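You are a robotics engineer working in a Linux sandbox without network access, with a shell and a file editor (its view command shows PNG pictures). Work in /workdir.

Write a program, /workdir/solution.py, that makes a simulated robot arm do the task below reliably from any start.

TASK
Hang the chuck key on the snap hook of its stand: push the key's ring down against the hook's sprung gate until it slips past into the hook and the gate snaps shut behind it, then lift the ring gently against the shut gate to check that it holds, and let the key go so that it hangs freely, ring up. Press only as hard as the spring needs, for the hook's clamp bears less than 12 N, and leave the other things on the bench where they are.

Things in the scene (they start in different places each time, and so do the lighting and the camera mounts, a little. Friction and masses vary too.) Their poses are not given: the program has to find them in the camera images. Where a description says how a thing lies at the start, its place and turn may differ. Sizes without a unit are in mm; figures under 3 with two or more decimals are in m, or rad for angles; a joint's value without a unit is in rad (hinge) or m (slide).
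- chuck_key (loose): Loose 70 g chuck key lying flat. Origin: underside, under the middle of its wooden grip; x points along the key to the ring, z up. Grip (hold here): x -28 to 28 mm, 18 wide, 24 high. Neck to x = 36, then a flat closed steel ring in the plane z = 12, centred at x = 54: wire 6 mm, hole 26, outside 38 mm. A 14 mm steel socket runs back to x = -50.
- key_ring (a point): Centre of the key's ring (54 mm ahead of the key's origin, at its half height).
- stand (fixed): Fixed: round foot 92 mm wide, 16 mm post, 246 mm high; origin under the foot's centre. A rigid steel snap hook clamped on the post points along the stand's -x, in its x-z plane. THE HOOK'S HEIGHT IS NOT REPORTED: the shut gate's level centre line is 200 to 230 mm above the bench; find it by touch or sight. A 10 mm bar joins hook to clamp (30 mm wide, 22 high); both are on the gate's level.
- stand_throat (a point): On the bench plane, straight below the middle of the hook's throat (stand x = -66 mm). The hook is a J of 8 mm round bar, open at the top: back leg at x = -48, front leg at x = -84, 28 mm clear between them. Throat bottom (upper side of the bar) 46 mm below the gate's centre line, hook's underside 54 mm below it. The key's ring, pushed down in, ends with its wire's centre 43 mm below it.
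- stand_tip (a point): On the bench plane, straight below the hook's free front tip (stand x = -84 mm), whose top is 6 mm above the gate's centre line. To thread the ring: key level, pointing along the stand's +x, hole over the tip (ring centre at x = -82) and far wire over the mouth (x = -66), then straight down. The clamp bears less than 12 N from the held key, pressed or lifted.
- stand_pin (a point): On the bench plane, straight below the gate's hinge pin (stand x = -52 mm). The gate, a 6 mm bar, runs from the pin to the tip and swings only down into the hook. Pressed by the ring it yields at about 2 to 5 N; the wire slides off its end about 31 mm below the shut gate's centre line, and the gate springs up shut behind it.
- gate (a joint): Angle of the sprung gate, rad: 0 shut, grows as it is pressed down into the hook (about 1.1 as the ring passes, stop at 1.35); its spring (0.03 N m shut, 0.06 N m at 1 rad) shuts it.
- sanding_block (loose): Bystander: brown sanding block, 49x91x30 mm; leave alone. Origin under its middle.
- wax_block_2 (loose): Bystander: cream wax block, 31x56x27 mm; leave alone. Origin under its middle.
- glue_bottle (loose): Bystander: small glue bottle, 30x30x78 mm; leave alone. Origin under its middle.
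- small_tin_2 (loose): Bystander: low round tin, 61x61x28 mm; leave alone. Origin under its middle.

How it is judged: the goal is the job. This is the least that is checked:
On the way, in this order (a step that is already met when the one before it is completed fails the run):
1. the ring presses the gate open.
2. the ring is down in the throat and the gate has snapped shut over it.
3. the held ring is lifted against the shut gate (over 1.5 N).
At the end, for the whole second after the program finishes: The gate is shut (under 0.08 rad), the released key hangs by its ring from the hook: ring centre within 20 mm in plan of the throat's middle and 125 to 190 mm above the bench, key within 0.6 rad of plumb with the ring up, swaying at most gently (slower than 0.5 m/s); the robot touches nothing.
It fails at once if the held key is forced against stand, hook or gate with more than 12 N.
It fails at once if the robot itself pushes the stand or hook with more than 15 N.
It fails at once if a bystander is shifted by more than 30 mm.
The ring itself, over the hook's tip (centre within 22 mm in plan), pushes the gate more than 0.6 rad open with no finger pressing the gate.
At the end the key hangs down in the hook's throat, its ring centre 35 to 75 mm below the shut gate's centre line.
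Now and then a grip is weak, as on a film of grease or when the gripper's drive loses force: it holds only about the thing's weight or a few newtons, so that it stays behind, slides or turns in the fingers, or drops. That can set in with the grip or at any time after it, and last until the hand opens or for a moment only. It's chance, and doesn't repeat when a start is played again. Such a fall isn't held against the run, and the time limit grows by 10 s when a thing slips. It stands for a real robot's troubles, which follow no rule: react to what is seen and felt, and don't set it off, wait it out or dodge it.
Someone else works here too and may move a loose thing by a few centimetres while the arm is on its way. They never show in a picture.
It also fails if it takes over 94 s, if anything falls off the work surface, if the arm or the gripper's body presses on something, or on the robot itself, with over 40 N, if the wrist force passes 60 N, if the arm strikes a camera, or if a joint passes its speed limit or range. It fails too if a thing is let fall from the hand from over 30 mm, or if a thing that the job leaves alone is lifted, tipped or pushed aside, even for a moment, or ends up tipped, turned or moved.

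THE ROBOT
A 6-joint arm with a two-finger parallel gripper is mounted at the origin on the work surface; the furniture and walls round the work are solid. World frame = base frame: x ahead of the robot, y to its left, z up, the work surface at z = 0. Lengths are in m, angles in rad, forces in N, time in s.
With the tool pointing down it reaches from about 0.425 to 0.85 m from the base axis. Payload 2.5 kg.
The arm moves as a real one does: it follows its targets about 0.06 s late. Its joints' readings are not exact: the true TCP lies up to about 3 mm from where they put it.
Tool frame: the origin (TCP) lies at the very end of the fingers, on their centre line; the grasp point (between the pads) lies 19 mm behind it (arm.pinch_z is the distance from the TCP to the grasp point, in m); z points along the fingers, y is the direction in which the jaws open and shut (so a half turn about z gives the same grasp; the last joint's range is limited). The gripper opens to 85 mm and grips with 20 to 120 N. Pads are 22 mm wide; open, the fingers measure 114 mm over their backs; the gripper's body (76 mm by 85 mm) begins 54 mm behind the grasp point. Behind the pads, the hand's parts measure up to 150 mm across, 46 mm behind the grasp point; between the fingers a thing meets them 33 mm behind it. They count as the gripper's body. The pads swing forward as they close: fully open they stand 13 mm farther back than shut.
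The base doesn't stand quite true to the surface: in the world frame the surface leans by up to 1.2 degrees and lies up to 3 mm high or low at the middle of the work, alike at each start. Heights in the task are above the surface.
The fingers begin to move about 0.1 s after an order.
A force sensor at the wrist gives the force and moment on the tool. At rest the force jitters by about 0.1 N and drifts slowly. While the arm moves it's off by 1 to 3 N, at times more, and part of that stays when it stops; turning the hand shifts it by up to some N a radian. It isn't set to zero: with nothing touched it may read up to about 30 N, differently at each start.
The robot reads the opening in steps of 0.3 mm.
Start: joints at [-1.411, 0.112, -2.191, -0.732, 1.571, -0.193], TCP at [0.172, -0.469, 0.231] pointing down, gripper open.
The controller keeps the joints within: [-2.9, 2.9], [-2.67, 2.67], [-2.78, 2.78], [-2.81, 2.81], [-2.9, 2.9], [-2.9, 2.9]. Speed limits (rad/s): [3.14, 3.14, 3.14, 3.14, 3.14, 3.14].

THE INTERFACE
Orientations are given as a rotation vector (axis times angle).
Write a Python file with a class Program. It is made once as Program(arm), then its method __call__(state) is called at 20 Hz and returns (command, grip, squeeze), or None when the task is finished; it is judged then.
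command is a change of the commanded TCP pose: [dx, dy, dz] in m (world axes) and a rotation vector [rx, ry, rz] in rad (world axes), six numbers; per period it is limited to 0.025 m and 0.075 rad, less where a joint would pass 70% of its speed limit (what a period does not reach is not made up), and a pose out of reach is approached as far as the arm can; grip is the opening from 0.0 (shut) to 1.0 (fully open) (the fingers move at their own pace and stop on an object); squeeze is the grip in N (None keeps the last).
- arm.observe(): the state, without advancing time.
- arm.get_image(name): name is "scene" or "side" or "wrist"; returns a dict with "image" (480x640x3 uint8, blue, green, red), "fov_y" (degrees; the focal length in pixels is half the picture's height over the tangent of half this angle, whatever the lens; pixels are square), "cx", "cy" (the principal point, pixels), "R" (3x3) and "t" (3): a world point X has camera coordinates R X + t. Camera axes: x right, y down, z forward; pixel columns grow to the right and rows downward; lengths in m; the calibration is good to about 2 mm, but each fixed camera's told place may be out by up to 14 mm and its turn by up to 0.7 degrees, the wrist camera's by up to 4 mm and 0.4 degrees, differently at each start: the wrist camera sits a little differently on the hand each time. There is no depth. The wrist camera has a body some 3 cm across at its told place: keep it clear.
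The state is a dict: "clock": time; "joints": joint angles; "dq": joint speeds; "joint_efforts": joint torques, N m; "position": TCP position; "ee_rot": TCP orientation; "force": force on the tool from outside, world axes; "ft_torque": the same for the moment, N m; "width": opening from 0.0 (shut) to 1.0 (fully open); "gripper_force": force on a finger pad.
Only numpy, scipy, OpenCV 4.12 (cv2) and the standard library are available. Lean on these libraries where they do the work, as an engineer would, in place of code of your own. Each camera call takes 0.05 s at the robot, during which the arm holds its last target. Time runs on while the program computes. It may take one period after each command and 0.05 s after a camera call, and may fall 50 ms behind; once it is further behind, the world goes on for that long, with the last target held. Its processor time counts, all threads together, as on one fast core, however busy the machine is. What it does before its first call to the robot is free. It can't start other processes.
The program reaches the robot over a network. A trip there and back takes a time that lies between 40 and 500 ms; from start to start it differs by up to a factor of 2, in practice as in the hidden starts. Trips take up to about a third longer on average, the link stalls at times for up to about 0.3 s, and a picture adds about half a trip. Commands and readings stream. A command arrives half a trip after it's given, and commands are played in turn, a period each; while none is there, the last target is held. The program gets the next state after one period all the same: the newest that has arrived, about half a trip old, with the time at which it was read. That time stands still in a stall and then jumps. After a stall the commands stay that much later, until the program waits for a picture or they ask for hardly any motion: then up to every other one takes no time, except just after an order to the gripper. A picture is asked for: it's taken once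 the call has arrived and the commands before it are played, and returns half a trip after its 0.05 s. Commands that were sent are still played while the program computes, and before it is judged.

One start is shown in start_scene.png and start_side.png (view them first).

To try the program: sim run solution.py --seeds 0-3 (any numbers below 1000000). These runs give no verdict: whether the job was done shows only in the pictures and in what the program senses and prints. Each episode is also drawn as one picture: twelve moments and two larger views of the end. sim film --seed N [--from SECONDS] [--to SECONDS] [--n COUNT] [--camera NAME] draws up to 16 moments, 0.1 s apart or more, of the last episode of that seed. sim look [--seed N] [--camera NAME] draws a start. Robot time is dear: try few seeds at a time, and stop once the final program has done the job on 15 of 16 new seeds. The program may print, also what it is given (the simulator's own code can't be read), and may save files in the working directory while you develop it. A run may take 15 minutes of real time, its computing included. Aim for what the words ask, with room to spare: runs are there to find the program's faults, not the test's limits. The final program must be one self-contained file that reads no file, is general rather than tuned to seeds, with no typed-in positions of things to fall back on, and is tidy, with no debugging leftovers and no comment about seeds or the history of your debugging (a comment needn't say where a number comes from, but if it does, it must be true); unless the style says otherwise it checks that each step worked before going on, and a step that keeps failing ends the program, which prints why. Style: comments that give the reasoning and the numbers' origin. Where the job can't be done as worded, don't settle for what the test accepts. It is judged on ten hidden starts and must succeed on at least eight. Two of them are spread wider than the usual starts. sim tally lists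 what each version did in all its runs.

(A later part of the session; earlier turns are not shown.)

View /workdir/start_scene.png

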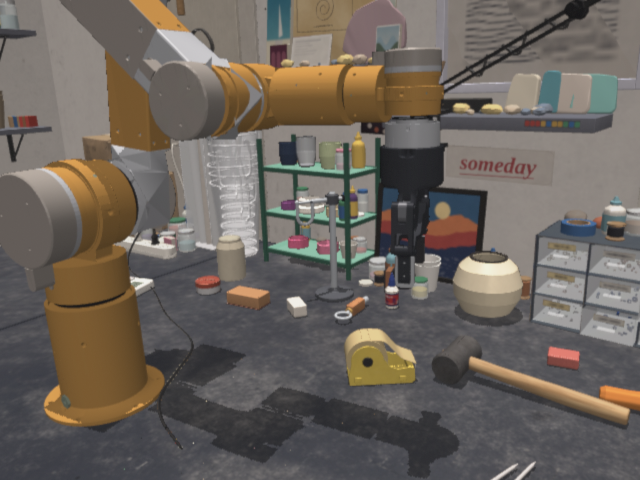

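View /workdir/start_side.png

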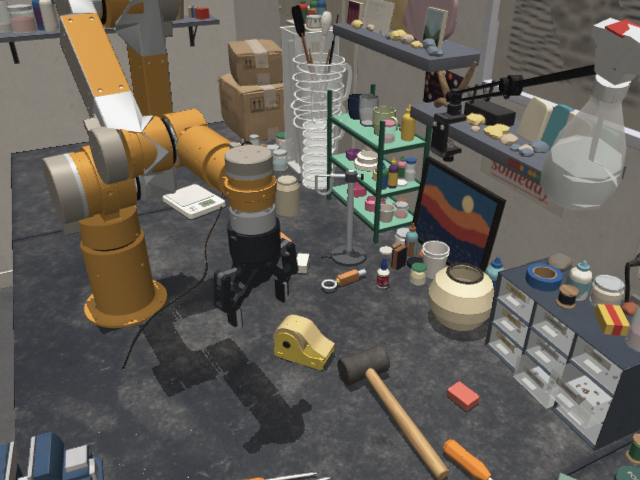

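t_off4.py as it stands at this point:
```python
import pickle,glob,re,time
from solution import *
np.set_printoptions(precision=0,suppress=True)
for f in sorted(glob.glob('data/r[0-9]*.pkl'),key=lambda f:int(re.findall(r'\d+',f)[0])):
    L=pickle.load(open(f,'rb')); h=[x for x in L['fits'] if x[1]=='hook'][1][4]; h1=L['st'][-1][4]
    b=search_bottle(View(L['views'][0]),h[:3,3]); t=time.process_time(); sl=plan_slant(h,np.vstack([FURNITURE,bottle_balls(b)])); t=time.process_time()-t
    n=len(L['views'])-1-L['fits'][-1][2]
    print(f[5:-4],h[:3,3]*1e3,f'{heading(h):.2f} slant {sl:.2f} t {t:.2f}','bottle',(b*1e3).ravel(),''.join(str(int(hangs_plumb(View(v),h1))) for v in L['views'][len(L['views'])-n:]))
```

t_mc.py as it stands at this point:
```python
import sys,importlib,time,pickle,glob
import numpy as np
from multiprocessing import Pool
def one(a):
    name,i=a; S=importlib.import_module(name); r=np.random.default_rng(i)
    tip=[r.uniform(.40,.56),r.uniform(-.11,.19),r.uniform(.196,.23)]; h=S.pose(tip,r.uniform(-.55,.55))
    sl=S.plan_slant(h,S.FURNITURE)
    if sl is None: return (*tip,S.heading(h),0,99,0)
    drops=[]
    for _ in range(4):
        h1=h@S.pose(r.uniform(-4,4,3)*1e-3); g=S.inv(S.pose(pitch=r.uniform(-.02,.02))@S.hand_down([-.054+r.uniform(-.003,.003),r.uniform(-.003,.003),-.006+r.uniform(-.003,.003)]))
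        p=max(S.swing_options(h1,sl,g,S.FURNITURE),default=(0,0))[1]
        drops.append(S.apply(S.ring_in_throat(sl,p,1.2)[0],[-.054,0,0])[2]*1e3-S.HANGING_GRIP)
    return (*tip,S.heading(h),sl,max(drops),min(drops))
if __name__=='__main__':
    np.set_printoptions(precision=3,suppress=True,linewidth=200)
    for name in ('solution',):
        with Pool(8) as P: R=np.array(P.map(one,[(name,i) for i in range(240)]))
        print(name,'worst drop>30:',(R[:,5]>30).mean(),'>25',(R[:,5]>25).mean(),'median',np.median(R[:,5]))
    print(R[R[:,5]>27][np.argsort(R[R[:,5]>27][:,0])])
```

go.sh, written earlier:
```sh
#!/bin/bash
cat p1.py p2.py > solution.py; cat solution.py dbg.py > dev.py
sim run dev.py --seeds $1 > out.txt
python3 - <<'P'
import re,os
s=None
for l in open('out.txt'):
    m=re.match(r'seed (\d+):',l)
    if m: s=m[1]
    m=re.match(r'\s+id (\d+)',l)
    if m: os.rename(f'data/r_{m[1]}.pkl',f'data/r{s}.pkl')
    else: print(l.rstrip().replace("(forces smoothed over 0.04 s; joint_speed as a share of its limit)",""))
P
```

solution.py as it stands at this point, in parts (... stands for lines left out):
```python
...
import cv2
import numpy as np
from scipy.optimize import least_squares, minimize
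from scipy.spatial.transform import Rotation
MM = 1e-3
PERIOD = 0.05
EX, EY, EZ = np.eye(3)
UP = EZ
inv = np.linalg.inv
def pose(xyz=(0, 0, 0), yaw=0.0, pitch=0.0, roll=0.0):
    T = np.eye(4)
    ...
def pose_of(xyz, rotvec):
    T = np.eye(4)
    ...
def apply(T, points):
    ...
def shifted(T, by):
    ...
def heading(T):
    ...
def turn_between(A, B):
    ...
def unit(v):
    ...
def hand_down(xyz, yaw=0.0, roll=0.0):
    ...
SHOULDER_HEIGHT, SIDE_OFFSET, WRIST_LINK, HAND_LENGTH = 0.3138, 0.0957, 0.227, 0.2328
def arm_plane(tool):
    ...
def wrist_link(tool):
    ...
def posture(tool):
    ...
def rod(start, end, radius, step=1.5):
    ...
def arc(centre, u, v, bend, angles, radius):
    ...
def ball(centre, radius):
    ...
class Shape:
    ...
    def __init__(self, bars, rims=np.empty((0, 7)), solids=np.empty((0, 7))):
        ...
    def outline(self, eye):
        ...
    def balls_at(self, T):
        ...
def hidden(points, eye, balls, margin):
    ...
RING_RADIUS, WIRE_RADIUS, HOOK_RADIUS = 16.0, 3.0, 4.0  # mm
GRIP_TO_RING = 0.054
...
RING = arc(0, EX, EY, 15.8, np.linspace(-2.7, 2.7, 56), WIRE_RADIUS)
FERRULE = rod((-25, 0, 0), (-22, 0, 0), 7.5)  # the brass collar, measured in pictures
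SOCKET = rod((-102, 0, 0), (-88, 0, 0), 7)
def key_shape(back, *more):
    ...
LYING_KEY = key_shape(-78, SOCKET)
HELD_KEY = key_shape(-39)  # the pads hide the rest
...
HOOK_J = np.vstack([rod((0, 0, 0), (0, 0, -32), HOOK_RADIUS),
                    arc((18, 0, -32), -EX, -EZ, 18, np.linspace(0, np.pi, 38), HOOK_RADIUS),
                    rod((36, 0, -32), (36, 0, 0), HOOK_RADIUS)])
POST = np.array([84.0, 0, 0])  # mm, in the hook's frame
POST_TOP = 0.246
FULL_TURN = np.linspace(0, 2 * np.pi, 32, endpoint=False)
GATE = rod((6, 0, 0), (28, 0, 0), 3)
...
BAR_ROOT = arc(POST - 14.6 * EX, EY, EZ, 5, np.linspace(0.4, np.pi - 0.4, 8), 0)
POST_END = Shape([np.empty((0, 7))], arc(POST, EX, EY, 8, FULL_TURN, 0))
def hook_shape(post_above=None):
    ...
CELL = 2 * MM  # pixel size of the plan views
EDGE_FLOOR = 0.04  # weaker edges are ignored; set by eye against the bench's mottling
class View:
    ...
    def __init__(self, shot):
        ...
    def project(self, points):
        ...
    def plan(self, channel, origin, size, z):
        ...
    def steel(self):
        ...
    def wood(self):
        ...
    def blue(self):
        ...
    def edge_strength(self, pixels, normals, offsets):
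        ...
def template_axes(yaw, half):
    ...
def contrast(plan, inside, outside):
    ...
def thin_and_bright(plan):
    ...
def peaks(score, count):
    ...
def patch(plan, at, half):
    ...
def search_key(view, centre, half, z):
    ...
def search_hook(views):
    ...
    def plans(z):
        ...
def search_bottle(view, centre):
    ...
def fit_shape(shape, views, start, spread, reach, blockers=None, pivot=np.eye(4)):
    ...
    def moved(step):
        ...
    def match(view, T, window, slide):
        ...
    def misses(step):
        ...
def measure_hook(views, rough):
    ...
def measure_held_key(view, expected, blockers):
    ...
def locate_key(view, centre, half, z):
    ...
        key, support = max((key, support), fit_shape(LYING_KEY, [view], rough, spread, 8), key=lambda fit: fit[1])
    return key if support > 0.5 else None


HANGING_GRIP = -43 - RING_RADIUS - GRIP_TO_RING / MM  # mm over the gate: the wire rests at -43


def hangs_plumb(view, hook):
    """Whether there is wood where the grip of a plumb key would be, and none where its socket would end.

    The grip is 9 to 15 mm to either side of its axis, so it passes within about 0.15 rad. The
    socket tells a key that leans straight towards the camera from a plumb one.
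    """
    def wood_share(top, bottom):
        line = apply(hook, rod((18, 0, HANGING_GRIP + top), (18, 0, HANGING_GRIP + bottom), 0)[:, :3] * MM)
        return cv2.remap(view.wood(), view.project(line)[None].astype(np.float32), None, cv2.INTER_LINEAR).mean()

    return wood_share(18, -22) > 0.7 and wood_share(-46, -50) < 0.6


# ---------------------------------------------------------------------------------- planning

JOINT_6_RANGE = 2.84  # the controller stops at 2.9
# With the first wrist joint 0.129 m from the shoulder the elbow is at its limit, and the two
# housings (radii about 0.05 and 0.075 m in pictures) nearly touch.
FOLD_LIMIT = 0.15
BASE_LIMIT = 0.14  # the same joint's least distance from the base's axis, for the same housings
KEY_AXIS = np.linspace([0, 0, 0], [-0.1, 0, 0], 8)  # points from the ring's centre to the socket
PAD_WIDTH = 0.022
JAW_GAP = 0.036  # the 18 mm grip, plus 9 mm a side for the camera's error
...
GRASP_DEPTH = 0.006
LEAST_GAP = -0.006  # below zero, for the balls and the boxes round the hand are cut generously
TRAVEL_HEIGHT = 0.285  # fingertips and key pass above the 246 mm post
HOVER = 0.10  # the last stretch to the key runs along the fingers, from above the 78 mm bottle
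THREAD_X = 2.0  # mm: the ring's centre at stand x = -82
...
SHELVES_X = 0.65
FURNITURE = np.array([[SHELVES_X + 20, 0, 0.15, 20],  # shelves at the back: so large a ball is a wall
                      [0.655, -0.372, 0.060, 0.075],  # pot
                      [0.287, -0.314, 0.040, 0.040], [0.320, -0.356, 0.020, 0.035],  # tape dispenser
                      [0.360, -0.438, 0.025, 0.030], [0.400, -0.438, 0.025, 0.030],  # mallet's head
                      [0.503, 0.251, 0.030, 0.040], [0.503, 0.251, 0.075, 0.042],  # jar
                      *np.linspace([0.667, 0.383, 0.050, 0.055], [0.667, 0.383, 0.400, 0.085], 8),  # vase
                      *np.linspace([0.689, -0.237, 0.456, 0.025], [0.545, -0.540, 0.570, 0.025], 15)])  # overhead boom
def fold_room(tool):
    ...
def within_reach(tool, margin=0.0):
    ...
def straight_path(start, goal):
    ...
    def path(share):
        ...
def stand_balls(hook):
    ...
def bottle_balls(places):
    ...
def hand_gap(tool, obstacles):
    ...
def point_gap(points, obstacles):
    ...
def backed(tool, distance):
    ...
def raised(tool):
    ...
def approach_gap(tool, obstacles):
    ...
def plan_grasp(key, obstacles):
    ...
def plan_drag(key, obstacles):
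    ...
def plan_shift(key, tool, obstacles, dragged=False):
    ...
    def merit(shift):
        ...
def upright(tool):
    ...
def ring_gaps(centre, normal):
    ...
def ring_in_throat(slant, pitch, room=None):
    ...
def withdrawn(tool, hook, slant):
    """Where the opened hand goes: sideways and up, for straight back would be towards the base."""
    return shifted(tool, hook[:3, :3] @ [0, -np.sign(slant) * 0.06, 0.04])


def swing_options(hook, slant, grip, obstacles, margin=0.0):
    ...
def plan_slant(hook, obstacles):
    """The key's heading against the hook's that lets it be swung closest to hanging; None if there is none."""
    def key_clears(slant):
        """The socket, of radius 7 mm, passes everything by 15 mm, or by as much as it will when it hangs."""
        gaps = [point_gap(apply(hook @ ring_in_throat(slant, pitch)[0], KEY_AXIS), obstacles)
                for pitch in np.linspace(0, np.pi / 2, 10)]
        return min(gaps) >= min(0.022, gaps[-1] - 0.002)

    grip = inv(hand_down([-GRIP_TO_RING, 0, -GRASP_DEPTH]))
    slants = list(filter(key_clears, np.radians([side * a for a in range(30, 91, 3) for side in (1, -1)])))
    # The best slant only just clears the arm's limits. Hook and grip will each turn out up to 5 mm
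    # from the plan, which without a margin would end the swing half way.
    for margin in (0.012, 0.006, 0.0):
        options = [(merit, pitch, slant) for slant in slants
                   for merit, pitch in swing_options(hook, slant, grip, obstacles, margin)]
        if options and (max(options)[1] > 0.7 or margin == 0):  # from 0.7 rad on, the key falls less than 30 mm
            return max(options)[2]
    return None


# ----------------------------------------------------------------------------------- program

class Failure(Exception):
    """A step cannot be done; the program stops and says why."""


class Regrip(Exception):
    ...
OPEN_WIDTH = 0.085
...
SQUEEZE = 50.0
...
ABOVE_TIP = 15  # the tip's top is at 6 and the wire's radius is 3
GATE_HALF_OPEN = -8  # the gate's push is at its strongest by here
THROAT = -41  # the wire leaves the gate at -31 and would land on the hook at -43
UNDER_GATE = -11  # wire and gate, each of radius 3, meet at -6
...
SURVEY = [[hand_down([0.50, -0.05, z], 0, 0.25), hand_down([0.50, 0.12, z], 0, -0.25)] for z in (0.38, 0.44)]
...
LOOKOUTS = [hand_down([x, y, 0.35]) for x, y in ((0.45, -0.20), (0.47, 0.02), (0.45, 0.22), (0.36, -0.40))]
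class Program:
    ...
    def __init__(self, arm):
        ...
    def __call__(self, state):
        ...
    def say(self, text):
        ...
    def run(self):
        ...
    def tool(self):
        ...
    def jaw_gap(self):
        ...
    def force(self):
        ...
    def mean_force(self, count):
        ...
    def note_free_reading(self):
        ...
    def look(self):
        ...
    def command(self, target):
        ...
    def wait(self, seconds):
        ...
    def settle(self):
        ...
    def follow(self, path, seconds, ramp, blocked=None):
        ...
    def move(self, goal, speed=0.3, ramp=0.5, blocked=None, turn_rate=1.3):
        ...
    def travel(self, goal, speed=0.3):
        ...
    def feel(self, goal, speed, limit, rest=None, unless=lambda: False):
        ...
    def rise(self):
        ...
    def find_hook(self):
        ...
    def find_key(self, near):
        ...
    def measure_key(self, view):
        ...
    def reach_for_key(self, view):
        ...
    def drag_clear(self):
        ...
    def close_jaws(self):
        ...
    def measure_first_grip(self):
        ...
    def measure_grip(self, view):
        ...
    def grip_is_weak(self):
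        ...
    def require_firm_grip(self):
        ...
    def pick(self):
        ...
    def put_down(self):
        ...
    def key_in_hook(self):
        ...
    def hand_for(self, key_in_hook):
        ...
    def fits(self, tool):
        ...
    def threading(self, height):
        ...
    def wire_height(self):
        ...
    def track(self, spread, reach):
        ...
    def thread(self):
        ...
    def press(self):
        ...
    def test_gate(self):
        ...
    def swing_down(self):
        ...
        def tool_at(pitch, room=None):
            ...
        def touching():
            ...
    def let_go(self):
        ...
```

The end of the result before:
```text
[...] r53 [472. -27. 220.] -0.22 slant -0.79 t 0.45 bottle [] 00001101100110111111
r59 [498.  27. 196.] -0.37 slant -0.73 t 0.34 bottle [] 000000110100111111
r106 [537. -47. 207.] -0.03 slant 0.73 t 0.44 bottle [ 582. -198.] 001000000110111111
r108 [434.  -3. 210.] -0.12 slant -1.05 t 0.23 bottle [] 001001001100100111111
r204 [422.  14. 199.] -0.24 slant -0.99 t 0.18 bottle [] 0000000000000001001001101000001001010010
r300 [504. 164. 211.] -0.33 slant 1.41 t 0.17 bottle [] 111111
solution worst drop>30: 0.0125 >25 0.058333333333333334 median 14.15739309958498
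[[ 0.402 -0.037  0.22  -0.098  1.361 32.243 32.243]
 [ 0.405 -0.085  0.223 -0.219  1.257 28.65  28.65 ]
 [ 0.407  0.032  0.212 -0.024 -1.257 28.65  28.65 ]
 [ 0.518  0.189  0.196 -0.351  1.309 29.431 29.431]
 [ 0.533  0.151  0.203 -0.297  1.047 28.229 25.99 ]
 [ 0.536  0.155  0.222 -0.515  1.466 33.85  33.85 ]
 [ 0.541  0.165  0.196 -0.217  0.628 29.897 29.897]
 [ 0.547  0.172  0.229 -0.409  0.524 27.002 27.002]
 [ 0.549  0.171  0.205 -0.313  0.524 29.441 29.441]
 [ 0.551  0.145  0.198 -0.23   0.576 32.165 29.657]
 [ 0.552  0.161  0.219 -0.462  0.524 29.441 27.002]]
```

```bash
cd /workdir && cat > t_pl.py <<'E'
import pickle
from solution import *
out=[]
for s in (300,8,108,41,16,11,5,6):
    L=pickle.load(open(f'data/r{s}.pkl','rb')); h=L['st'][-1][4]; v=View(L['views'][-1]); im=L['views'][-1]['image'].copy()
    zs=np.arange(28,-55,-4.); P=v.project(apply(h,np.c_[np.full(len(zs),18),0*zs,HANGING_GRIP+zs]*MM))
    w=cv2.remap(v.wood(),P[None].astype(np.float32),None,cv2.INTER_LINEAR)[0]; print(s,' '.join(f'{int(z)}:{x:.1f}' for z,x in zip(zs,w)),L['st'][-1][3])
    c=P.mean(0).astype(int); x0,y0=max(c[0]-70,0),max(c[1]-100,0); big=cv2.resize(im[y0:y0+180,x0:x0+140],None,fx=3,fy=3)
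    for p in P: cv2.circle(big,tuple(((p-[x0,y0])*3+1).astype(int)),2,(255,0,0),-1)
    out.append(big)
cv2.imwrite('m.png',np.vstack([np.hstack(out[:4]),np.hstack(out[4:])]))
E
python3 t_pl.py
```

View /workdir/m.png

```text
300 28:0.0 24:0.0 20:0.0 16:0.2 12:1.0 8:1.0 4:1.0 0:1.0 -4:1.0 -8:1.0 -12:1.0 -16:1.0 -20:1.0 -24:1.0 -28:1.0 -32:1.0 -36:1.0 -40:0.7 -44:0.3 -48:0.1 -52:0.0 
8 28:0.0 24:0.0 20:0.0 16:0.0 12:0.0 8:0.1 4:0.2 0:0.3 -4:0.5 -8:0.8 -12:0.9 -16:1.0 -20:1.0 -24:1.0 -28:1.0 -32:1.0 -36:1.0 -40:1.0 -44:1.0 -48:1.0 -52:1.0 
108 28:1.0 24:1.0 20:1.0 16:1.0 12:1.0 8:1.0 4:1.0 0:1.0 -4:1.0 -8:1.0 -12:1.0 -16:1.0 -20:1.0 -24:1.0 -28:1.0 -32:1.0 -36:1.0 -40:0.6 -44:0.0 -48:0.0 -52:0.0 
41 28:0.1 24:1.0 20:1.0 16:1.0 12:1.0 8:1.0 4:1.0 0:1.0 -4:1.0 -8:1.0 -12:1.0 -16:1.0 -20:1.0 -24:1.0 -28:1.0 -32:1.0 -36:1.0 -40:1.0 -44:1.0 -48:0.1 -52:0.0 
16 28:0.4 24:1.0 20:1.0 16:1.0 12:1.0 8:1.0 4:1.0 0:1.0 -4:1.0 -8:1.0 -12:1.0 -16:1.0 -20:1.0 -24:1.0 -28:1.0 -32:1.0 -36:1.0 -40:1.0 -44:1.0 -48:0.8 -52:0.0 
11 28:0.3 24:1.0 20:1.0 16:1.0 12:1.0 8:1.0 4:1.0 0:1.0 -4:1.0 -8:1.0 -12:1.0 -16:1.0 -20:1.0 -24:1.0 -28:1.0 -32:1.0 -36:1.0 -40:1.0 -44:1.0 -48:1.0 -52:0.0 
5 28:0.0 24:1.0 20:1.0 16:1.0 12:1.0 8:1.0 4:1.0 0:1.0 -4:1.0 -8:1.0 -12:1.0 -16:1.0 -20:1.0 -24:1.0 -28:1.0 -32:1.0 -36:1.0 -40:1.0 -44:1.0 -48:1.0 -52:0.1 
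6 28:1.0 24:1.0 20:1.0 16:1.0 12:1.0 8:1.0 4:1.0 0:1.0 -4:1.0 -8:1.0 -12:1.0 -16:1.0 -20:1.0 -24:1.0 -28:1.0 -32:1.0 -36:0.0 -40:0.0 -44:0.0 -48:0.0 -52:0.0
```

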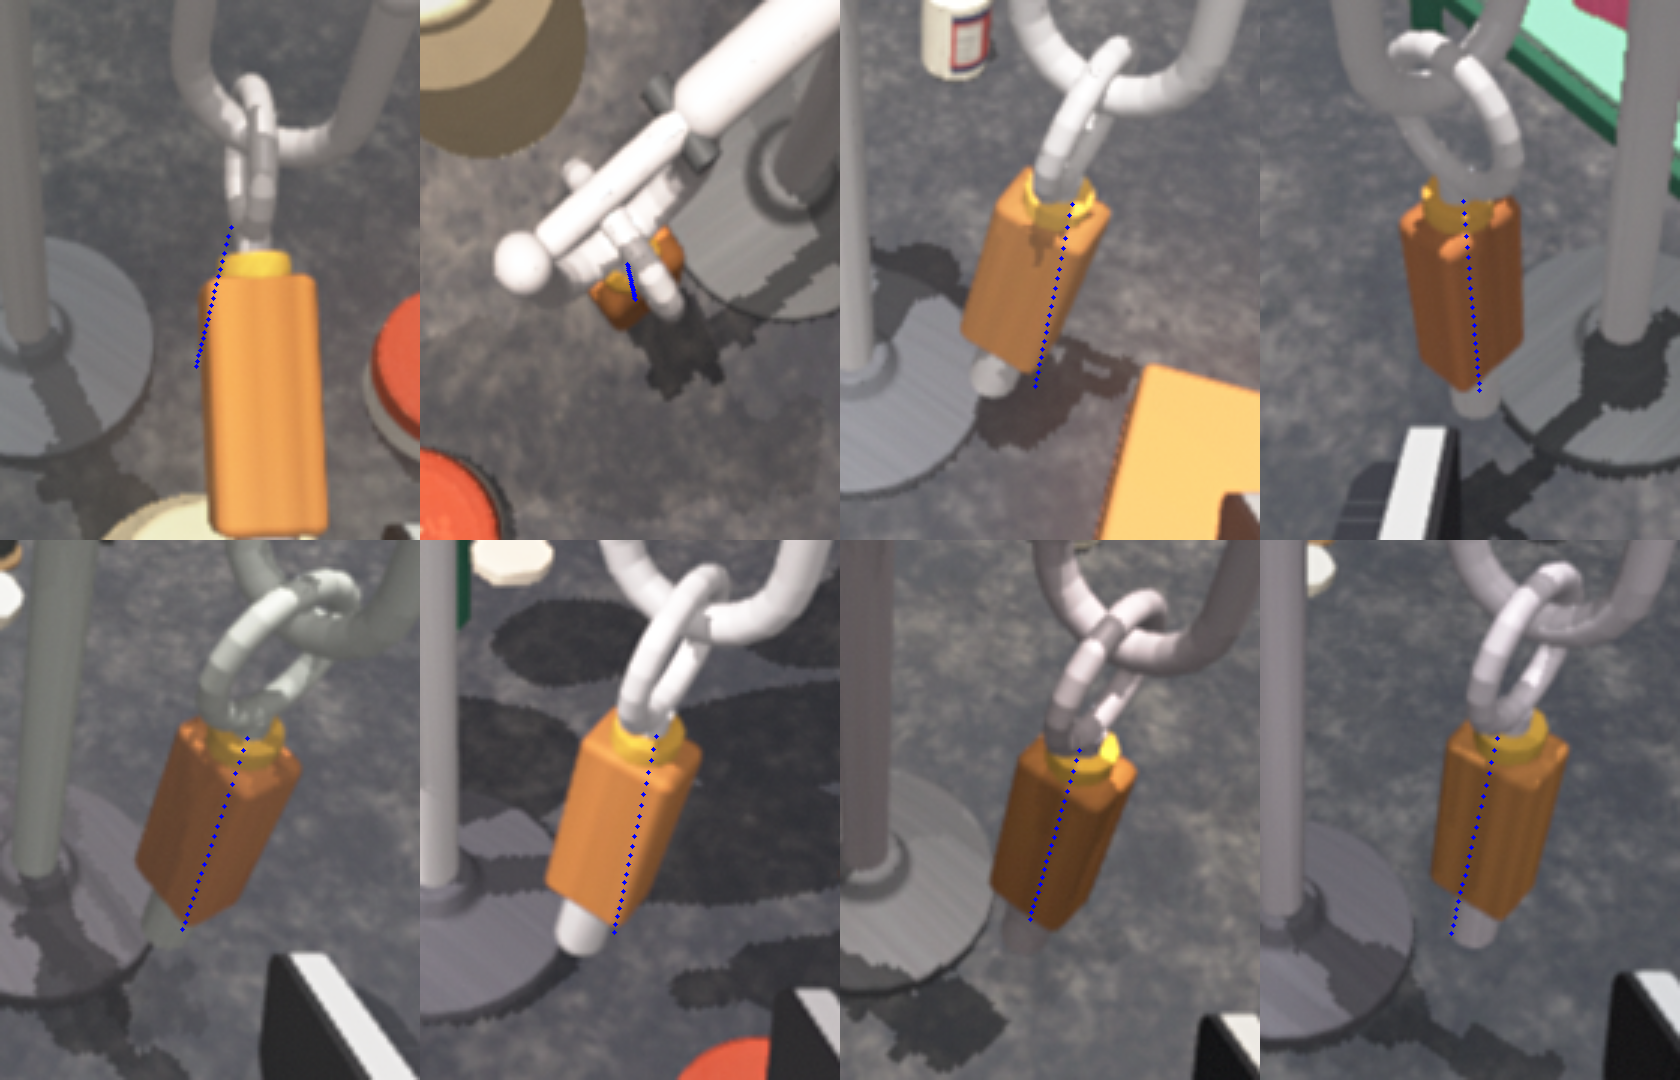

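```bash
cd /workdir && python3 - <<'E'
s=open('p2.py').read()
a=s.index("def hangs_plumb"); b=s.index("# ---------------------------------------------------------------------------------- planning")
s=s[:a]+'''def hangs_plumb(view, hook):
    """Whether there is wood all along the line where the grip of a plumb key would be.

    The grip is 9 to 15 mm to either side of that line, so it passes within about 0.15 rad. A key
    that leans straight towards the camera leaves the line's top end bare.
    """
    line = apply(hook, rod((18, 0, HANGING_GRIP + 24), (18, 0, HANGING_GRIP - 16), 0)[:, :3] * MM)
    return cv2.remap(view.wood(), view.project(line)[None].astype(np.float32), None, cv2.INTER_LINEAR).mean() > 0.85


'''+s[b:]
open('p2.py','w').write(s)
E
cat p1.py p2.py > solution.py; OMP_NUM_THREADS=1 python3 t_off4.py | awk '{print $1,$NF}' | paste - - - -; ./go.sh 300 && python3 an.py 300 26 46 5 | cut -c1-150
```

```text
r0 01101100110111111	r1 11	r2 010010110110111111	r3 []
r4 01101010110111111	r5 0001001100111111	r6 0011000110101111	r7 0011111111010111
r8 0010010010010010010010000000000000000000	r9 0111100111111111	r10 0100101010010110111111	r11 0111001110111111
r12 01001010110111111	r13 010010110111111	r14 010010110111111	r15 001100111111
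r16 01001010110111111	r17 0101001010110110111111	r18 010011010111111	r19 01000010010110111111
r20 0001001100110111111	r21 011001110111111	r22 0110111111	r23 0100101010010110111111
r25 0110110111111	r26 01010010110111111	r27 01001100110111111	r38 011010110110111111
r41 01001100110111111	r53 01001100100110111111	r59 010010110100111111	r106 011010010110111111
r108 001001001100100111111	r204 0000000000000101001001001001001010010000	r300 000000	
seed 300: ran (50.2 s, 0.68 s of it while the program computed)
  peaks : {'wrist_N': 7.4, 'joint_speed': 0.41}; upsets: ['chuck_key was moved 15 mm at 12.0 s']
  printed:
    [  8.2 s] hook's tip at [0.504 0.164 0.211], heading -0.33; threading at a slant of 1.41
    [ 34.6 s] lifted the ring with 4.5 N
    [ 42.4 s] letting go 0.84 rad from plumb, the grip 33 mm above where it will hang
    [ 48.9 s] done: the gate held and the key hangs
seed 300 drawn, picture: /workdir/pics/film_105_300.png
1 run
26.03 [ 1.3 -0.7 38.3 81.   1.1] F [0. 0. 0.] e [-0.1 -0.  -1.5] w16.8 g52 thread/travel/move/follow
26.28 [ 1.6 -0.1 35.9 81.   0.8] F [0.5 0.4 0.7] e [ -0.1  -0.3 -13.3] w16.8 g52 thread/travel/move/follow
26.53 [ 1.   0.  17.8 81.   0.2] F [0.8 0.4 0. ] e [ 0.9 -0.3 -3. ] w16.8 g52 thread/travel/move/follow
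26.78 [ 2.   0.2 15.6 81.  -0. ] F [ 0.1  0.6 -0.1] e [-0.  -0.2 -0.6] w16.8 g52 thread/travel/settle
27.17 [ 2.1  0.2 15.3 81.   0.5] F [ 0.1  0.7 -0.4] e [-0.1  0.1 -0.9] w16.8 g52 thread/press/feel/move/follow
27.42 [ 2.1  0.2 13.  81.   0.4] F [ 0.2  0.6 -0.1] e [-0.1  0.  -3.6] w16.8 g52 thread/press/feel/move/follow
27.67 [ 1.9  0.1  7.3 81.   0.3] F [ 0.6  0.3 -0.1] e [ 0.   0.1 -3.2] w16.8 g52 thread/press/feel/move/follow
27.92 [ 2.5  0.3  2.9 81.   0.1] F [-0.4  0.7  2.8] e [-0.6 -0.1 -4. ] w16.8 g52 thread/press/feel/move/follow
28.17 [ 2.3  0.2 -2.6 81.   0. ] F [-0.9  0.6  3.3] e [-0.4 -0.  -3.7] w16.8 g53 thread/press/feel/move/follow
28.42 [ 1.6 -0.1 -8.2 81.   0. ] F [-1.6  1.5  2.2] e [ 0.4 -0.   0.1] w16.8 g53 thread/press/feel/settle
28.80 [ 1.5 -0.2 -8.4 81.1 -0.1] F [-1.9  1.3  2.4] e [0.4 0.  0.2] w16.8 g52 thread/press/feel/move/follow
29.05 [ 2.1  0.  -8.9 81.1 -0.2] F [-2.4  1.   3. ] e [-0.2 -0.  -3.7] w16.8 g52 thread/press/feel/move/follow
29.30 [  1.8  -0.1 -14.9  81.1  -0.1] F [-2.4  1.5  2.3] e [ 0.1 -0.  -3.1] w16.8 g52 thread/press/feel/move/follow
29.55 [  1.8  -0.2 -20.3  81.1  -0.1] F [-2.   1.1  1.9] e [ 0.1  0.1 -3. ] w16.8 g52 thread/press/feel/move/follow
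29.80 [  1.8  -0.3 -25.7  81.   -0. ] F [-2.2  1.3  0.9] e [ 0.2  0.2 -3. ] w16.8 g52 thread/press/feel/move/follow
30.05 [  2.8  -0.3 -30.2  81.   -0. ] F [-0.1  1.3  0.5] e [-0.7  0.4 -3.8] w16.8 g52 thread/press/feel/move/follow
30.30 [  2.4  -0.5 -36.1  81.    0. ] F [-0.3  0.6  0. ] e [-0.2  0.5 -3.3] w16.8 g52 thread/press/feel/move/follow
30.55 [  2.2  -0.6 -41.   81.    0. ] F [0.4 0.5 0.4] e [ 0.1  0.6 -0. ] w16.8 g52 thread/press/feel/settle
30.94 [  2.1  -0.2 -41.4  81.    0.2] F [ 0.4  0.6 -0.3] e [0.1 0.2 0.2] w16.8 g52 thread/test_gate/feel/mean_force
31.19 [  2.1  -0.2 -41.4  81.    0.2] F [ 0.3  0.4 -0.5] e [0.1 0.2 4.4] w16.8 g52 thread/test_gate/feel/move/follow
31.44 [  1.8  -0.1 -34.4  81.    0.2] F [ 0.5  1.  -0.7] e [0.3 0.1 5.7] w16.8 g52 thread/test_gate/feel/move/follow
31.69 [  1.8   0.  -25.7  81.    0.1] F [ 0.1  0.8 -0.6] e [ 0.2 -0.1  5.4] w16.8 g52 thread/test_gate/feel/move/follow
31.94 [  1.7   0.2 -17.3  81.    0. ] F [-0.7  0.4 -0.2] e [ 0.3 -0.2  4.9] w16.8 g52 thread/test_gate/feel/move/follow
32.19 [  2.1   0.1 -10.8  81.   -0. ] F [0.  0.6 0.1] e [-0.1 -0.  -0.1] w16.8 g52 thread/test_gate/feel/settle
32.44 [  1.9  -0.1 -11.1  81.   -0. ] F [-0.1  0.3 -0.5] e [0.1 0.1 0.1] w16.8 g52 thread/test_gate/mean_force
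32.69 [  2.   -0.1 -11.   81.   -0. ] F [-0.2  0.4 -0.3] e [0.1 0.1 0.4] w16.8 g52 thread/test_gate/move/follow
32.94 [  1.8  -0.2 -11.   81.    0. ] F [-0.5  0.3 -0.2] e [0.3 0.1 1.1] w16.8 g52 thread/test_gate/move/follow
33.19 [ 1.9 -0.2 -9.9 81.   0. ] F [ 0.1 -0.  -0. ] e [0.1 0.1 0.7] w16.8 g52 thread/test_gate/move/follow
33.44 [ 2.  -0.1 -9.  81.  -0. ] F [0.4 0.6 0.3] e [0.1 0.1 0.6] w16.8 g52 thread/test_gate/move/follow
33.69 [ 2.  -0.2 -8.3 81.  -0. ] F [0.2 0.5 0.1] e [0.1 0.1 0.6] w16.8 g52 thread/test_gate/move/follow
33.94 [ 1.8 -0.2 -7.8 81.   0. ] F [ 0.   0.3 -1. ] e [0.3 0.1 0.9] w16.8 g52 thread/test_gate/move/follow
34.19 [ 1.6 -0.4 -7.4 81.   0.1] F [ 0.6  0.5 -3. ] e [0.5 0.2 1.2] w16.8 g52 thread/test_gate/move/follow
34.44 [ 1.5 -0.5 -7.1 81.   0.1] F [ 0.6  0.8 -4.9] e [0.6 0.3 0.8] w16.8 g51 thread/test_gate/mean_force
34.69 [ 1.5 -0.4 -7.  81.   0.1] F [ 0.4  0.2 -5.8] e [0.6 0.2 0.6] w16.8 g51 swing_down/feel/move/follow
34.94 [ 1.9 -0.2 -6.9 81.  -0. ] F [-1.8  0.9 -6.1] e [-0.3  0.2 -6.3] w16.8 g51 swing_down/feel/move/follow
35.19 [  2.6   0.4 -14.9  81.   -0.2] F [ 0.2  0.3 -0.1] e [-1.7  0.  -7.9] w16.8 g52 swing_down/feel/move/follow
35.44 [  1.3  -0.  -26.3  81.   -0.1] F [-0.2  0.3  0. ] e [-0.7  0.2 -5. ] w16.8 g52 swing_down/feel/move/follow
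35.69 [  0.7  -0.3 -32.3  81.   -0. ] F [ 0.2  0.7 -0.3] e [-0.   0.3  0.3] w16.8 g52 swing_down/feel/settle
36.08 [  0.6   0.2 -32.1  81.    0.1] F [0.2 1.  0.6] e [-0.2 -0.2 -0.1] w16.8 g52 swing_down/follow
36.33 [  0.4   0.4 -31.6  81.   -0.2] F [0.1 0.9 0.4] e [-0.  -0.3 -1.8] w16.8 g52 swing_down/follow
36.58 [  0.6   0.1 -31.8  81.   -3.2] F [0.7 0.7 0.7] e [ 0.1  0.4 -3.2] w16.8 g52 swing_down/follow
36.83 [  0.8  -0.2 -32.2  81.   -7.8] F [ 0.1 -0.1  0.1] e [ 0.2  0.9 -3.1] w16.8 g52 swing_down/follow
37.08 [  0.9  -0.4 -32.6  81.  -12.3] F [-0.5  0.1 -0.7] e [-0.   0.9 -1.5] w16.8 g52 swing_down/follow
37.33 [  0.8  -0.3 -32.8  81.  -14.1] F [-0.2  0.8  0.4] e [-0.1  0.4  0.1] w16.8 g52 swing_down/settle
37.71 [  0.6   0.4 -32.2  80.9 -14.2] F [-0.   0.5  0.4] e [-0.1 -0.4 -0.5] w16.8 g52 swing_down/move/follow
37.96 [  0.5   0.  -32.6  81.  -14.3] F [ 0.4  0.7 -0.4] e [ 0.1  0.2 -0.9] w16.8 g52 swing_down/follow
38.21 [  0.7   0.1 -32.5  81.  -16.5] F [0.1 0.4 0.4] e [ 0.3  0.9 -3. ] w16.8 g52 swing_down/follow
38.46 [  0.8  -0.2 -33.2  81.  -21.1] F [-0.5  0.  -0.9] e [ 0.4  1.5 -2.5] w16.8 g52 swing_down/follow
38.71 [  1.1  -0.3 -33.5  81.  -25.7] F [ 0.9  0.8 -0. ] e [ 0.1  1.4 -1.6] w16.8 g52 swing_down/follow
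38.96 [  1.   -0.5 -34.2  80.9 -28.2] F [-0.3  0.6 -0.4] e [-0.1  0.6  0.6] w16.8 g52 swing_down/settle
39.35 [  0.7  -0.9 -34.5  80.9 -27.8] F [ 0.1  0.6 -0.3] e [0.2 0.7 0.8] w16.8 g52 swing_down/move/follow
39.60 [  0.6  -0.5 -33.5  81.  -27.9] F [-0.2  0.3 -0.3] e [ 0.2  0.8 -0.4] w16.8 g52 swing_down/follow
39.85 [  0.7   0.6 -32.4  81.1 -29.5] F [0.6 1.  0.2] e [ 0.3  0.8 -3.4] w16.8 g52 swing_down/follow
40.10 [  0.8   0.2 -33.7  81.  -34. ] F [0.1 1.4 0.3] e [ 0.6  1.6 -2.6] w16.8 g52 swing_down/follow
40.35 [  1.1   0.1 -34.2  81.  -38.9] F [ 0.   1.1 -0.1] e [ 0.3  1.6 -1.8] w16.8 g52 swing_down/follow
40.60 [  0.9  -0.2 -35.4  80.9 -42.1] F [-0.1  0.7 -0.7] e [0.  0.5 0.7] w16.8 g52 swing_down/follow
40.85 [  0.6   0.  -35.1  80.9 -42. ] F [0.2 0.8 0.1] e [-0.2  0.1  0.1] w16.8 g52 swing_down/feel/mean_force
41.23 [  0.4  -0.1 -35.2  80.9 -42. ] F [ 0.2  0.8 -0.2] e [ 0.  -0.2 -0.6] w16.8 g52 swing_down/feel/move/follow
41.48 [  0.3  -0.6 -36.6  80.9 -42. ] F [-0.4  1.   0.3] e [ 0.3 -0.4 -1.5] w16.8 g52 swing_down/feel/move/follow
41.73 [  0.6  -1.3 -39.1  80.9 -42. ] F [ 0.2  0.2 -0.3] e [ 0.2 -0.4 -1.3] w16.8 g52 swing_down/feel/move/follow
41.98 [  0.9  -2.  -41.4  81.  -42. ] F [ 0.2  0.7 -0.1] e [ 0.1 -0.4 -1.3] w16.8 g52 swing_down/feel/move/follow
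42.23 [  1.1  -2.6 -43.5  81.  -42. ] F [0.1 0.6 0.1] e [0.1 0.1 0.1] w16.8 g52 swing_down/feel/settle
42.48 [  1.2  -2.6 -43.6  81.  -42. ] F [ 0.   0.6 -0.3] e [0.1 0.1 0.2] w16.8 g52 let_go/wait
42.73 [  1.2  -2.6 -43.4  81.  -42. ] F [0.2 0.8 0.5] e [0. 0. 0.] w36.0 g0 let_go/wait
42.98 [  1.2  -2.6 -43.4  81.  -42. ] F [-0.1  1.1  0.6] e [-1.1 -3.2  2.3] w59.9 g0 let_go/travel/move/follow
43.23 [  1.  -12.2 -38.   81.  -41.9] F [0.3 1.2 0.7] e [ -5.3 -16.3  12.6] w59.9 g0 let_go/travel/move/follow
43.48 [  1.2 -40.6 -18.4  81.  -41.9] F [-0.1  0.5  2.7] e [ -5.  -14.6  10.8] w59.9 g0 let_go/travel/move/follow
43.73 [  1.5 -61.2  -3.2  81.1 -42. ] F [-0.5  1.   0.8] e [-0.8 -1.  -0.2] w59.9 g0 let_go/travel/move/follow
43.98 [  1.1 -62.9  -3.   81.  -42. ] F [0.4 0.6 0.9] e [0. 0. 0.] w59.9 g0 let_go/wait
44.90 [  1.2 -62.6  -3.5  81.  -42. ] F [0.2 0.8 0.8] e [-0.1 -0.2  0.5] w59.9 g0 let_go/wait
45.81 [  1.1 -62.6  -3.6  81.  -42. ] F [0.2 0.7 1. ] e [-0.1 -0.3  0.6] w59.9 g0 let_go/wait
```

```bash
cd /workdir && cat > t_sw2.py <<'E'
import pickle
from solution import *
L=pickle.load(open('data/r300.pkl','rb'))
h0=[f for f in L['fits'] if f[1]=='hook'][1][4]
g0=inv(hand_down([-GRIP_TO_RING, 0, -GRASP_DEPTH]))
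for a in list(range(-42,-5,6))+list(range(42,91,6)):
    s=np.radians(a)
    kg=min(point_gap(apply(h0@ring_in_throat(s,p)[0],KEY_AXIS),FURNITURE) for p in np.linspace(0,np.pi/2,10))
    row=[]
    for p in np.radians((20,30,40,45,50,55,60)):
        key,room=ring_in_throat(s,p); t=h0@key@inv(g0); drop=apply(ring_in_throat(s,p,1.2)[0],[-.054,0,0])[2]*1e3-HANGING_GRIP
        row.append(f'[f{min(fold_room(t),fold_room(withdrawn(t,h0,s)))*1e3:.0f} r{room:.1f} h{hand_gap(t,FURNITURE)*1e3:.0f} d{drop:.0f}]')
    print(a,f'key {kg*1e3:.0f}',*row)
E
python3 t_sw2.py
```

```text
-42 key 4 [f140 r8.5 h31 d49] [f140 r8.0 h21 d38] [f143 r7.2 h14 d28] [f146 r6.8 h13 d23] [f150 r6.4 h13 d19] [f154 r6.0 h9 d15] [f159 r5.6 h4 d11]
-36 key 9 [f126 r8.5 h31 d49] [f123 r8.3 h20 d38] [f126 r7.7 h13 d27] [f130 r7.4 h12 d23] [f135 r7.0 h11 d18] [f138 r6.7 h8 d15] [f140 r6.4 h2 d11]
-30 key 15 [f112 r8.5 h32 d48] [f108 r8.5 h21 d37] [f113 r8.1 h13 d27] [f119 r7.9 h11 d22] [f120 r7.6 h11 d18] [f122 r7.4 h7 d14] [f125 r7.2 h1 d11]
-24 key 22 [f100 r8.5 h34 d48] [f95 r8.5 h22 d37] [f103 r8.4 h14 d27] [f104 r8.3 h12 d22] [f106 r8.2 h11 d18] [f110 r8.0 h7 d14] [f115 r7.9 h0 d11]
-18 key 27 [f88 r8.5 h37 d48] [f84 r8.5 h25 d37] [f90 r8.5 h16 d26] [f91 r8.5 h13 d22] [f95 r8.5 h12 d18] [f100 r8.5 h9 d14] [f109 r8.4 h2 d11]
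-12 key 32 [f77 r8.5 h40 d48] [f74 r8.5 h28 d36] [f78 r8.5 h19 d26] [f80 r8.5 h16 d22] [f85 r8.5 h13 d18] [f92 r8.5 h12 d14] [f103 r8.5 h5 d11]
-6 key 37 [f67 r8.5 h44 d48] [f66 r8.5 h32 d36] [f67 r8.5 h22 d26] [f70 r8.5 h19 d22] [f76 r8.5 h16 d18] [f84 r8.5 h14 d14] [f96 r8.5 h9 d11]
42 key 54 [f-2 r8.5 h74 d49] [f-21 r8.0 h67 d38] [f-24 r7.2 h59 d28] [f-24 r6.8 h55 d23] [f-22 r6.4 h51 d19] [f-16 r6.0 h46 d15] [f-6 r5.6 h41 d11]
48 key 54 [f1 r8.5 h78 d49] [f-21 r7.7 h71 d39] [f-24 r6.8 h63 d29] [f-25 r6.2 h59 d24] [f-24 r5.7 h55 d20] [f-19 r5.2 h50 d16] [f-10 r4.7 h46 d12]
54 key 54 [f7 r8.4 h82 d50] [f-18 r7.5 h75 d39] [f-21 r6.3 h67 d30] [f-24 r5.7 h63 d25] [f-24 r5.1 h59 d21] [f-21 r4.4 h54 d17] [f-14 r3.8 h50 d14]
60 key 54 [f15 r8.3 h86 d50] [f-12 r7.2 h79 d40] [f-17 r5.9 h71 d31] [f-20 r5.2 h67 d26] [f-22 r4.4 h63 d22] [f-20 r3.7 h59 d18] [f-16 r3.0 h54 d16]
66 key 54 [f25 r8.2 h90 d51] [f-3 r7.0 h83 d41] [f-15 r5.5 h75 d32] [f-12 r4.7 h71 d27] [f-16 r3.8 h67 d23] [f-17 r3.0 h63 d21] [f-15 r2.1 h58 d19]
72 key 54 [f34 r8.1 h94 d52] [f10 r6.8 h87 d42] [f-6 r5.2 h79 d33] [f-9 r4.3 h75 d29] [f-7 r3.4 h71 d25] [f-8 r2.4 h67 d24] [f-9 r1.4 h63 d23]
78 key 54 [f44 r8.0 h97 d52] [f26 r6.6 h90 d43] [f9 r4.9 h83 d34] [f3 r4.0 h79 d30] [f1 r3.0 h75 d28] [f1 r1.9 h71 d26] [f4 r0.9 h67 d28]
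84 key 54 [f56 r8.0 h101 d53] [f44 r6.6 h94 d44] [f29 r4.8 h87 d36] [f24 r3.8 h83 d32] [f20 r2.7 h79 d30] [f18 r1.6 h76 d30] [f17 r0.5 h72 d33]
90 key 48 [f69 r8.0 h97 d54] [f60 r6.5 h97 d45] [f53 r4.7 h90 d37] [f50 r3.7 h87 d34] [f48 r2.7 h83 d32] [f47 r1.5 h80 d32] [f49 r0.4 h76 d34]
```

```bash
cd /workdir && python3 - <<'E'
s=open('p2.py').read()
def rep(a,b):
    global s
    assert s.count(a)==1,(s.count(a),a)
    s=s.replace(a,b)
rep('''    """Where the opened hand goes: sideways and up, for straight back would be towards the base."""
    return shifted(tool, hook[:3, :3] @ [0, -np.sign(slant) * 0.06, 0.04])
''','''    """Where the opened hand goes: up and, as straight back would be towards the base, sideways.

    At a small slant it does go back, or a finger would cross the swinging key's path.
    """
    away = np.clip(3 * slant, -np.pi / 2, np.pi / 2)
    return shifted(tool, hook[:3, :3] @ [-0.06 * np.cos(away), -0.06 * np.sin(away), 0.04])
''')
a=s.index("    slants = list(filter(key_clears"); b=s.index("# ----------------------------------------------------------------------------------- program")
s=s[:a]+'''    slants = [degrees for degrees in range(-90, 91, 3) if key_clears(np.radians(degrees))]
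    # The best slant only just clears the arm's limits. Hook and grip will each turn out up to 5 mm
    # from the plan, which without a margin would end the swing half way. Slants under 30 degrees
    # come second, for they show the hook edge on. From a pitch of 0.7 the key falls under 30 mm.
    for least_slant, margin, least_pitch in ((30, 0.012, 0.85), (0, 0.012, 0.7), (0, 0.006, 0.7), (0, 0.0, 0.0)):
        options = [(merit, pitch, slant) for slant in np.radians([a for a in slants if abs(a) >= least_slant])
                   for merit, pitch in swing_options(hook, slant, grip, obstacles, margin)]
        if options and max(options)[1] >= least_pitch:
            return max(options)[2]
    return None


'''+s[b:]
open('p2.py','w').write(s)
E
cat p1.py p2.py > solution.py; python3 -m pyflakes solution.py; awk 'length>125{print FILENAME": "FNR": "length}' solution.py
echo "    print('small slant share',(abs(R[:,4])<.52).mean())" >> t_mc.py; OMP_NUM_THREADS=1 python3 t_mc.py;  OMP_NUM_THREADS=1 python3 t_off4.py | cut -c1-52 | paste - -; ./go.sh 300 && python3 an.py 300 fits 8 | tail -18
```

```text
solution worst drop>30: 0.004166666666666667 >25 0.05 median 14.15739309958498
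[[ 0.402 -0.037  0.22  -0.098  1.361 32.243 32.243]
 [ 0.405 -0.085  0.223 -0.219  1.257 28.65  28.65 ]
 [ 0.407  0.032  0.212 -0.024 -1.257 28.65  28.65 ]
 [ 0.518  0.189  0.196 -0.351  1.309 29.431 29.431]
 [ 0.541  0.165  0.196 -0.217  0.    28.603 28.603]
 [ 0.549  0.171  0.205 -0.313  0.052 28.606 26.224]]
small slant share 0.05416666666666667
r0 [509.  72. 216.] 0.17 slant 0.68 t 0.62 bottle []	r1 [458.  79. 222.] 0.41 slant 0.79 t 0.29 bottle []
r2 [494.  14. 202.] 0.04 slant 0.89 t 0.37 bottle [ 	r3 [459.  -9. 214.] -0.23 slant -0.89 t 0.31 bottle 
r4 [504.  -8. 217.] 0.03 slant 0.79 t 0.63 bottle [ 	r5 [465.  30. 207.] 0.02 slant -0.89 t 0.32 bottle [
r6 [456.  95. 220.] -0.02 slant -0.89 t 0.44 bottle 	r7 [507.  53. 199.] -0.37 slant -0.73 t 0.52 bottle 
r8 [497. 148. 211.] 0.15 slant 0.89 t 0.46 bottle []	r9 [467. -60. 223.] 0.24 slant 0.68 t 0.45 bottle [ 
r10 [536.   1. 216.] -0.24 slant -0.89 t 0.68 bottle	r11 [494. 104. 197.] -0.04 slant -0.89 t 0.52 bottle
r12 [525. 106. 220.] -0.40 slant -0.52 t 0.47 bottle	r13 [511.  46. 217.] 0.17 slant 0.63 t 0.48 bottle [
r14 [529. -20. 220.] 0.25 slant 0.52 t 0.52 bottle [	r15 [489.  59. 220.] -0.80 slant -0.52 t 0.23 bottle
r16 [480.  76. 225.] -0.38 slant -0.58 t 0.52 bottle	r17 [532. -22. 211.] -0.09 slant 0.84 t 0.57 bottle 
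r18 [429. 148. 220.] -0.47 slant -0.52 t 0.26 bottle	r19 [488.  23. 220.] -0.20 slant -0.84 t 0.50 bottle
r20 [453. -69. 202.] -0.40 slant -0.89 t 0.27 bottle	r21 [453. 104. 211.] -0.39 slant -0.52 t 0.37 bottle
r22 [437.  -5. 222.] 0.35 slant 0.79 t 0.23 bottle [	r23 [477.  20. 206.] 0.08 slant 0.94 t 0.32 bottle [
r25 [ 465. -101.  227.] 0.15 slant 0.68 t 0.38 bottl	r26 [498.  90. 216.] 0.10 slant 0.89 t 0.53 bottle [
r27 [520.   2. 196.] -0.12 slant 0.89 t 0.41 bottle 	r38 [506.  -1. 223.] 0.13 slant 0.63 t 0.41 bottle [
r41 [526.  77. 215.] 0.09 slant 0.79 t 0.63 bottle [	r53 [472. -27. 220.] -0.22 slant -0.79 t 0.37 bottle
r59 [498.  27. 196.] -0.37 slant -0.73 t 0.29 bottle	r106 [537. -47. 207.] -0.03 slant 0.73 t 0.37 bottle
r108 [434.  -3. 210.] -0.12 slant -1.05 t 0.34 bottl	r204 [422.  14. 199.] -0.24 slant -0.99 t 0.30 bottl
r300 [504. 164. 211.] -0.33 slant -0.05 t 0.50 bottl	
seed 300: ran (45.64 s, 0.57 s of it while the program computed)
  peaks : {'wrist_N': 7.2, 'joint_speed': 0.41}; upsets: ['chuck_key was moved 15 mm at 12.0 s']
  printed:
    [  8.2 s] hook's tip at [0.504 0.163 0.211], heading -0.32; threading at a slant of -0.05
    [ 33.4 s] lifted the ring with 4.5 N
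    [ 41.3 s] letting go 0.83 rad from plumb, the grip 24 mm above where it will hang
    [ 44.3 s] done: the gate held and the key hangs
seed 300 drawn, picture: /workdir/pics/film_106_300.png
1 run
 16.4 v6 lying q=0.88 [ 485.3 -296.5   10.3 -175.4   -0.4   -0.6] d [ 0.  -0.6  0.7] 
 18.1 v7 lying q=0.89 [ 485.3 -296.8   10.2 -175.3   -0.6   -0.7] d [ 0.  -0.3 -0.1] 
 18.7 v8 held  q=0.96 [ 53.7   0.7  -6.1  -0.    0.7 180. ] d [-0.1  0.7  0.1] [ 129.1 -439.9 -203.2 -156.8   -0.2   -0.3]
 19.8 v9 held  q=0.96 [ 53.8   0.8  -6.   -0.    0.6 180. ] d [-0.   0.  -0.1] [ 128.6 -439.9 -178.2 -156.8   -0.2   -0.3]
 24.7 v10 held  q=0.76 [ 53.7   1.1  -4.8   0.   -0.7 180. ] d [-0.2 -0.2 -1.2] [ 2.1 -0.3 38.4 -3.   1.3 -0. ]
 24.7 v10 hook  q=0.63 [504.2 163.4 211.  -18.6   0.3  -0.4] d [ 0.  -0.1 -0. ] 
 25.7 v11 held  q=0.69 [ 53.6   1.1  -4.6  -0.   -0.9 180. ] d [-0.1 -0.  -0.1] [ 1.9  0.2 15.6 -3.   0.1  0.1]
 25.7 v11 hook  q=0.50 [504.1 163.5 211.2 -18.6   0.3  -0.4] d [-0.2  0.2  0.3] 
 27.5 v12 held  q=0.66 [ 53.6   1.2  -4.9  -0.   -0.6 180. ] d [-0.1 -0.   0.3] [ 1.4 -0.2 -8.6 -3.  -0.2 -0.1]
 29.6 v13 held  q=0.63 [  53.5    1.    -4.8   -0.1   -0.7 -180. ] d [ 0.   0.1 -0.2] [  1.9   0.1 -41.5  -3.    0.2  -0. ]
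 34.8 v14 held  q=0.65 [  53.5    1.1   -4.6   -0.1   -0.9 -180. ] d [-0.  -0.1 -0.2] [  0.4  -0.1 -32.5  -3.    0.2  -0. ]
 34.8 v14 hook  q=0.39 [505.1 163.2 211.2 -18.6   0.2  -0.4] d [ 1.  -0.3 -0.1] 
 36.5 v15 held  q=0.76 [  53.7    1.    -4.7   -0.1   -0.8 -180. ] d [0.2 0.1 0.1] [  1.1   0.2 -36.6  -3.  -14.2  -0. ]
 36.5 v15 hook  q=0.47 [503.9 163.6 211.7 -18.6   0.2  -0.4] d [-1.1  0.4  0.5] 
 38.2 v16 held  q=0.72 [  53.7    1.    -5.1   -0.2   -0.4 -180. ] d [-0.2  0.1  0.3] [  2.4   0.1 -40.1  -3.  -28.8  -0. ]
 38.2 v16 hook  q=0.48 [504.4 163.2 211.7 -18.6   0.2  -0.4] d [ 0.5 -0.4  0. ] 
 39.8 v17 held  q=0.72 [  53.7    1.    -5.    -0.2   -0.4 -180. ] d [-0.  -0.1 -0. ] [  5.1  -0.2 -44.2  -3.1 -42.5   0. ]
 39.8 v17 hook  q=0.44 [505.3 163.1 211.  -18.6   0.2  -0.4] d [ 0.9 -0.1 -0.7]
```

View /workdir/pics/film_106_300.png

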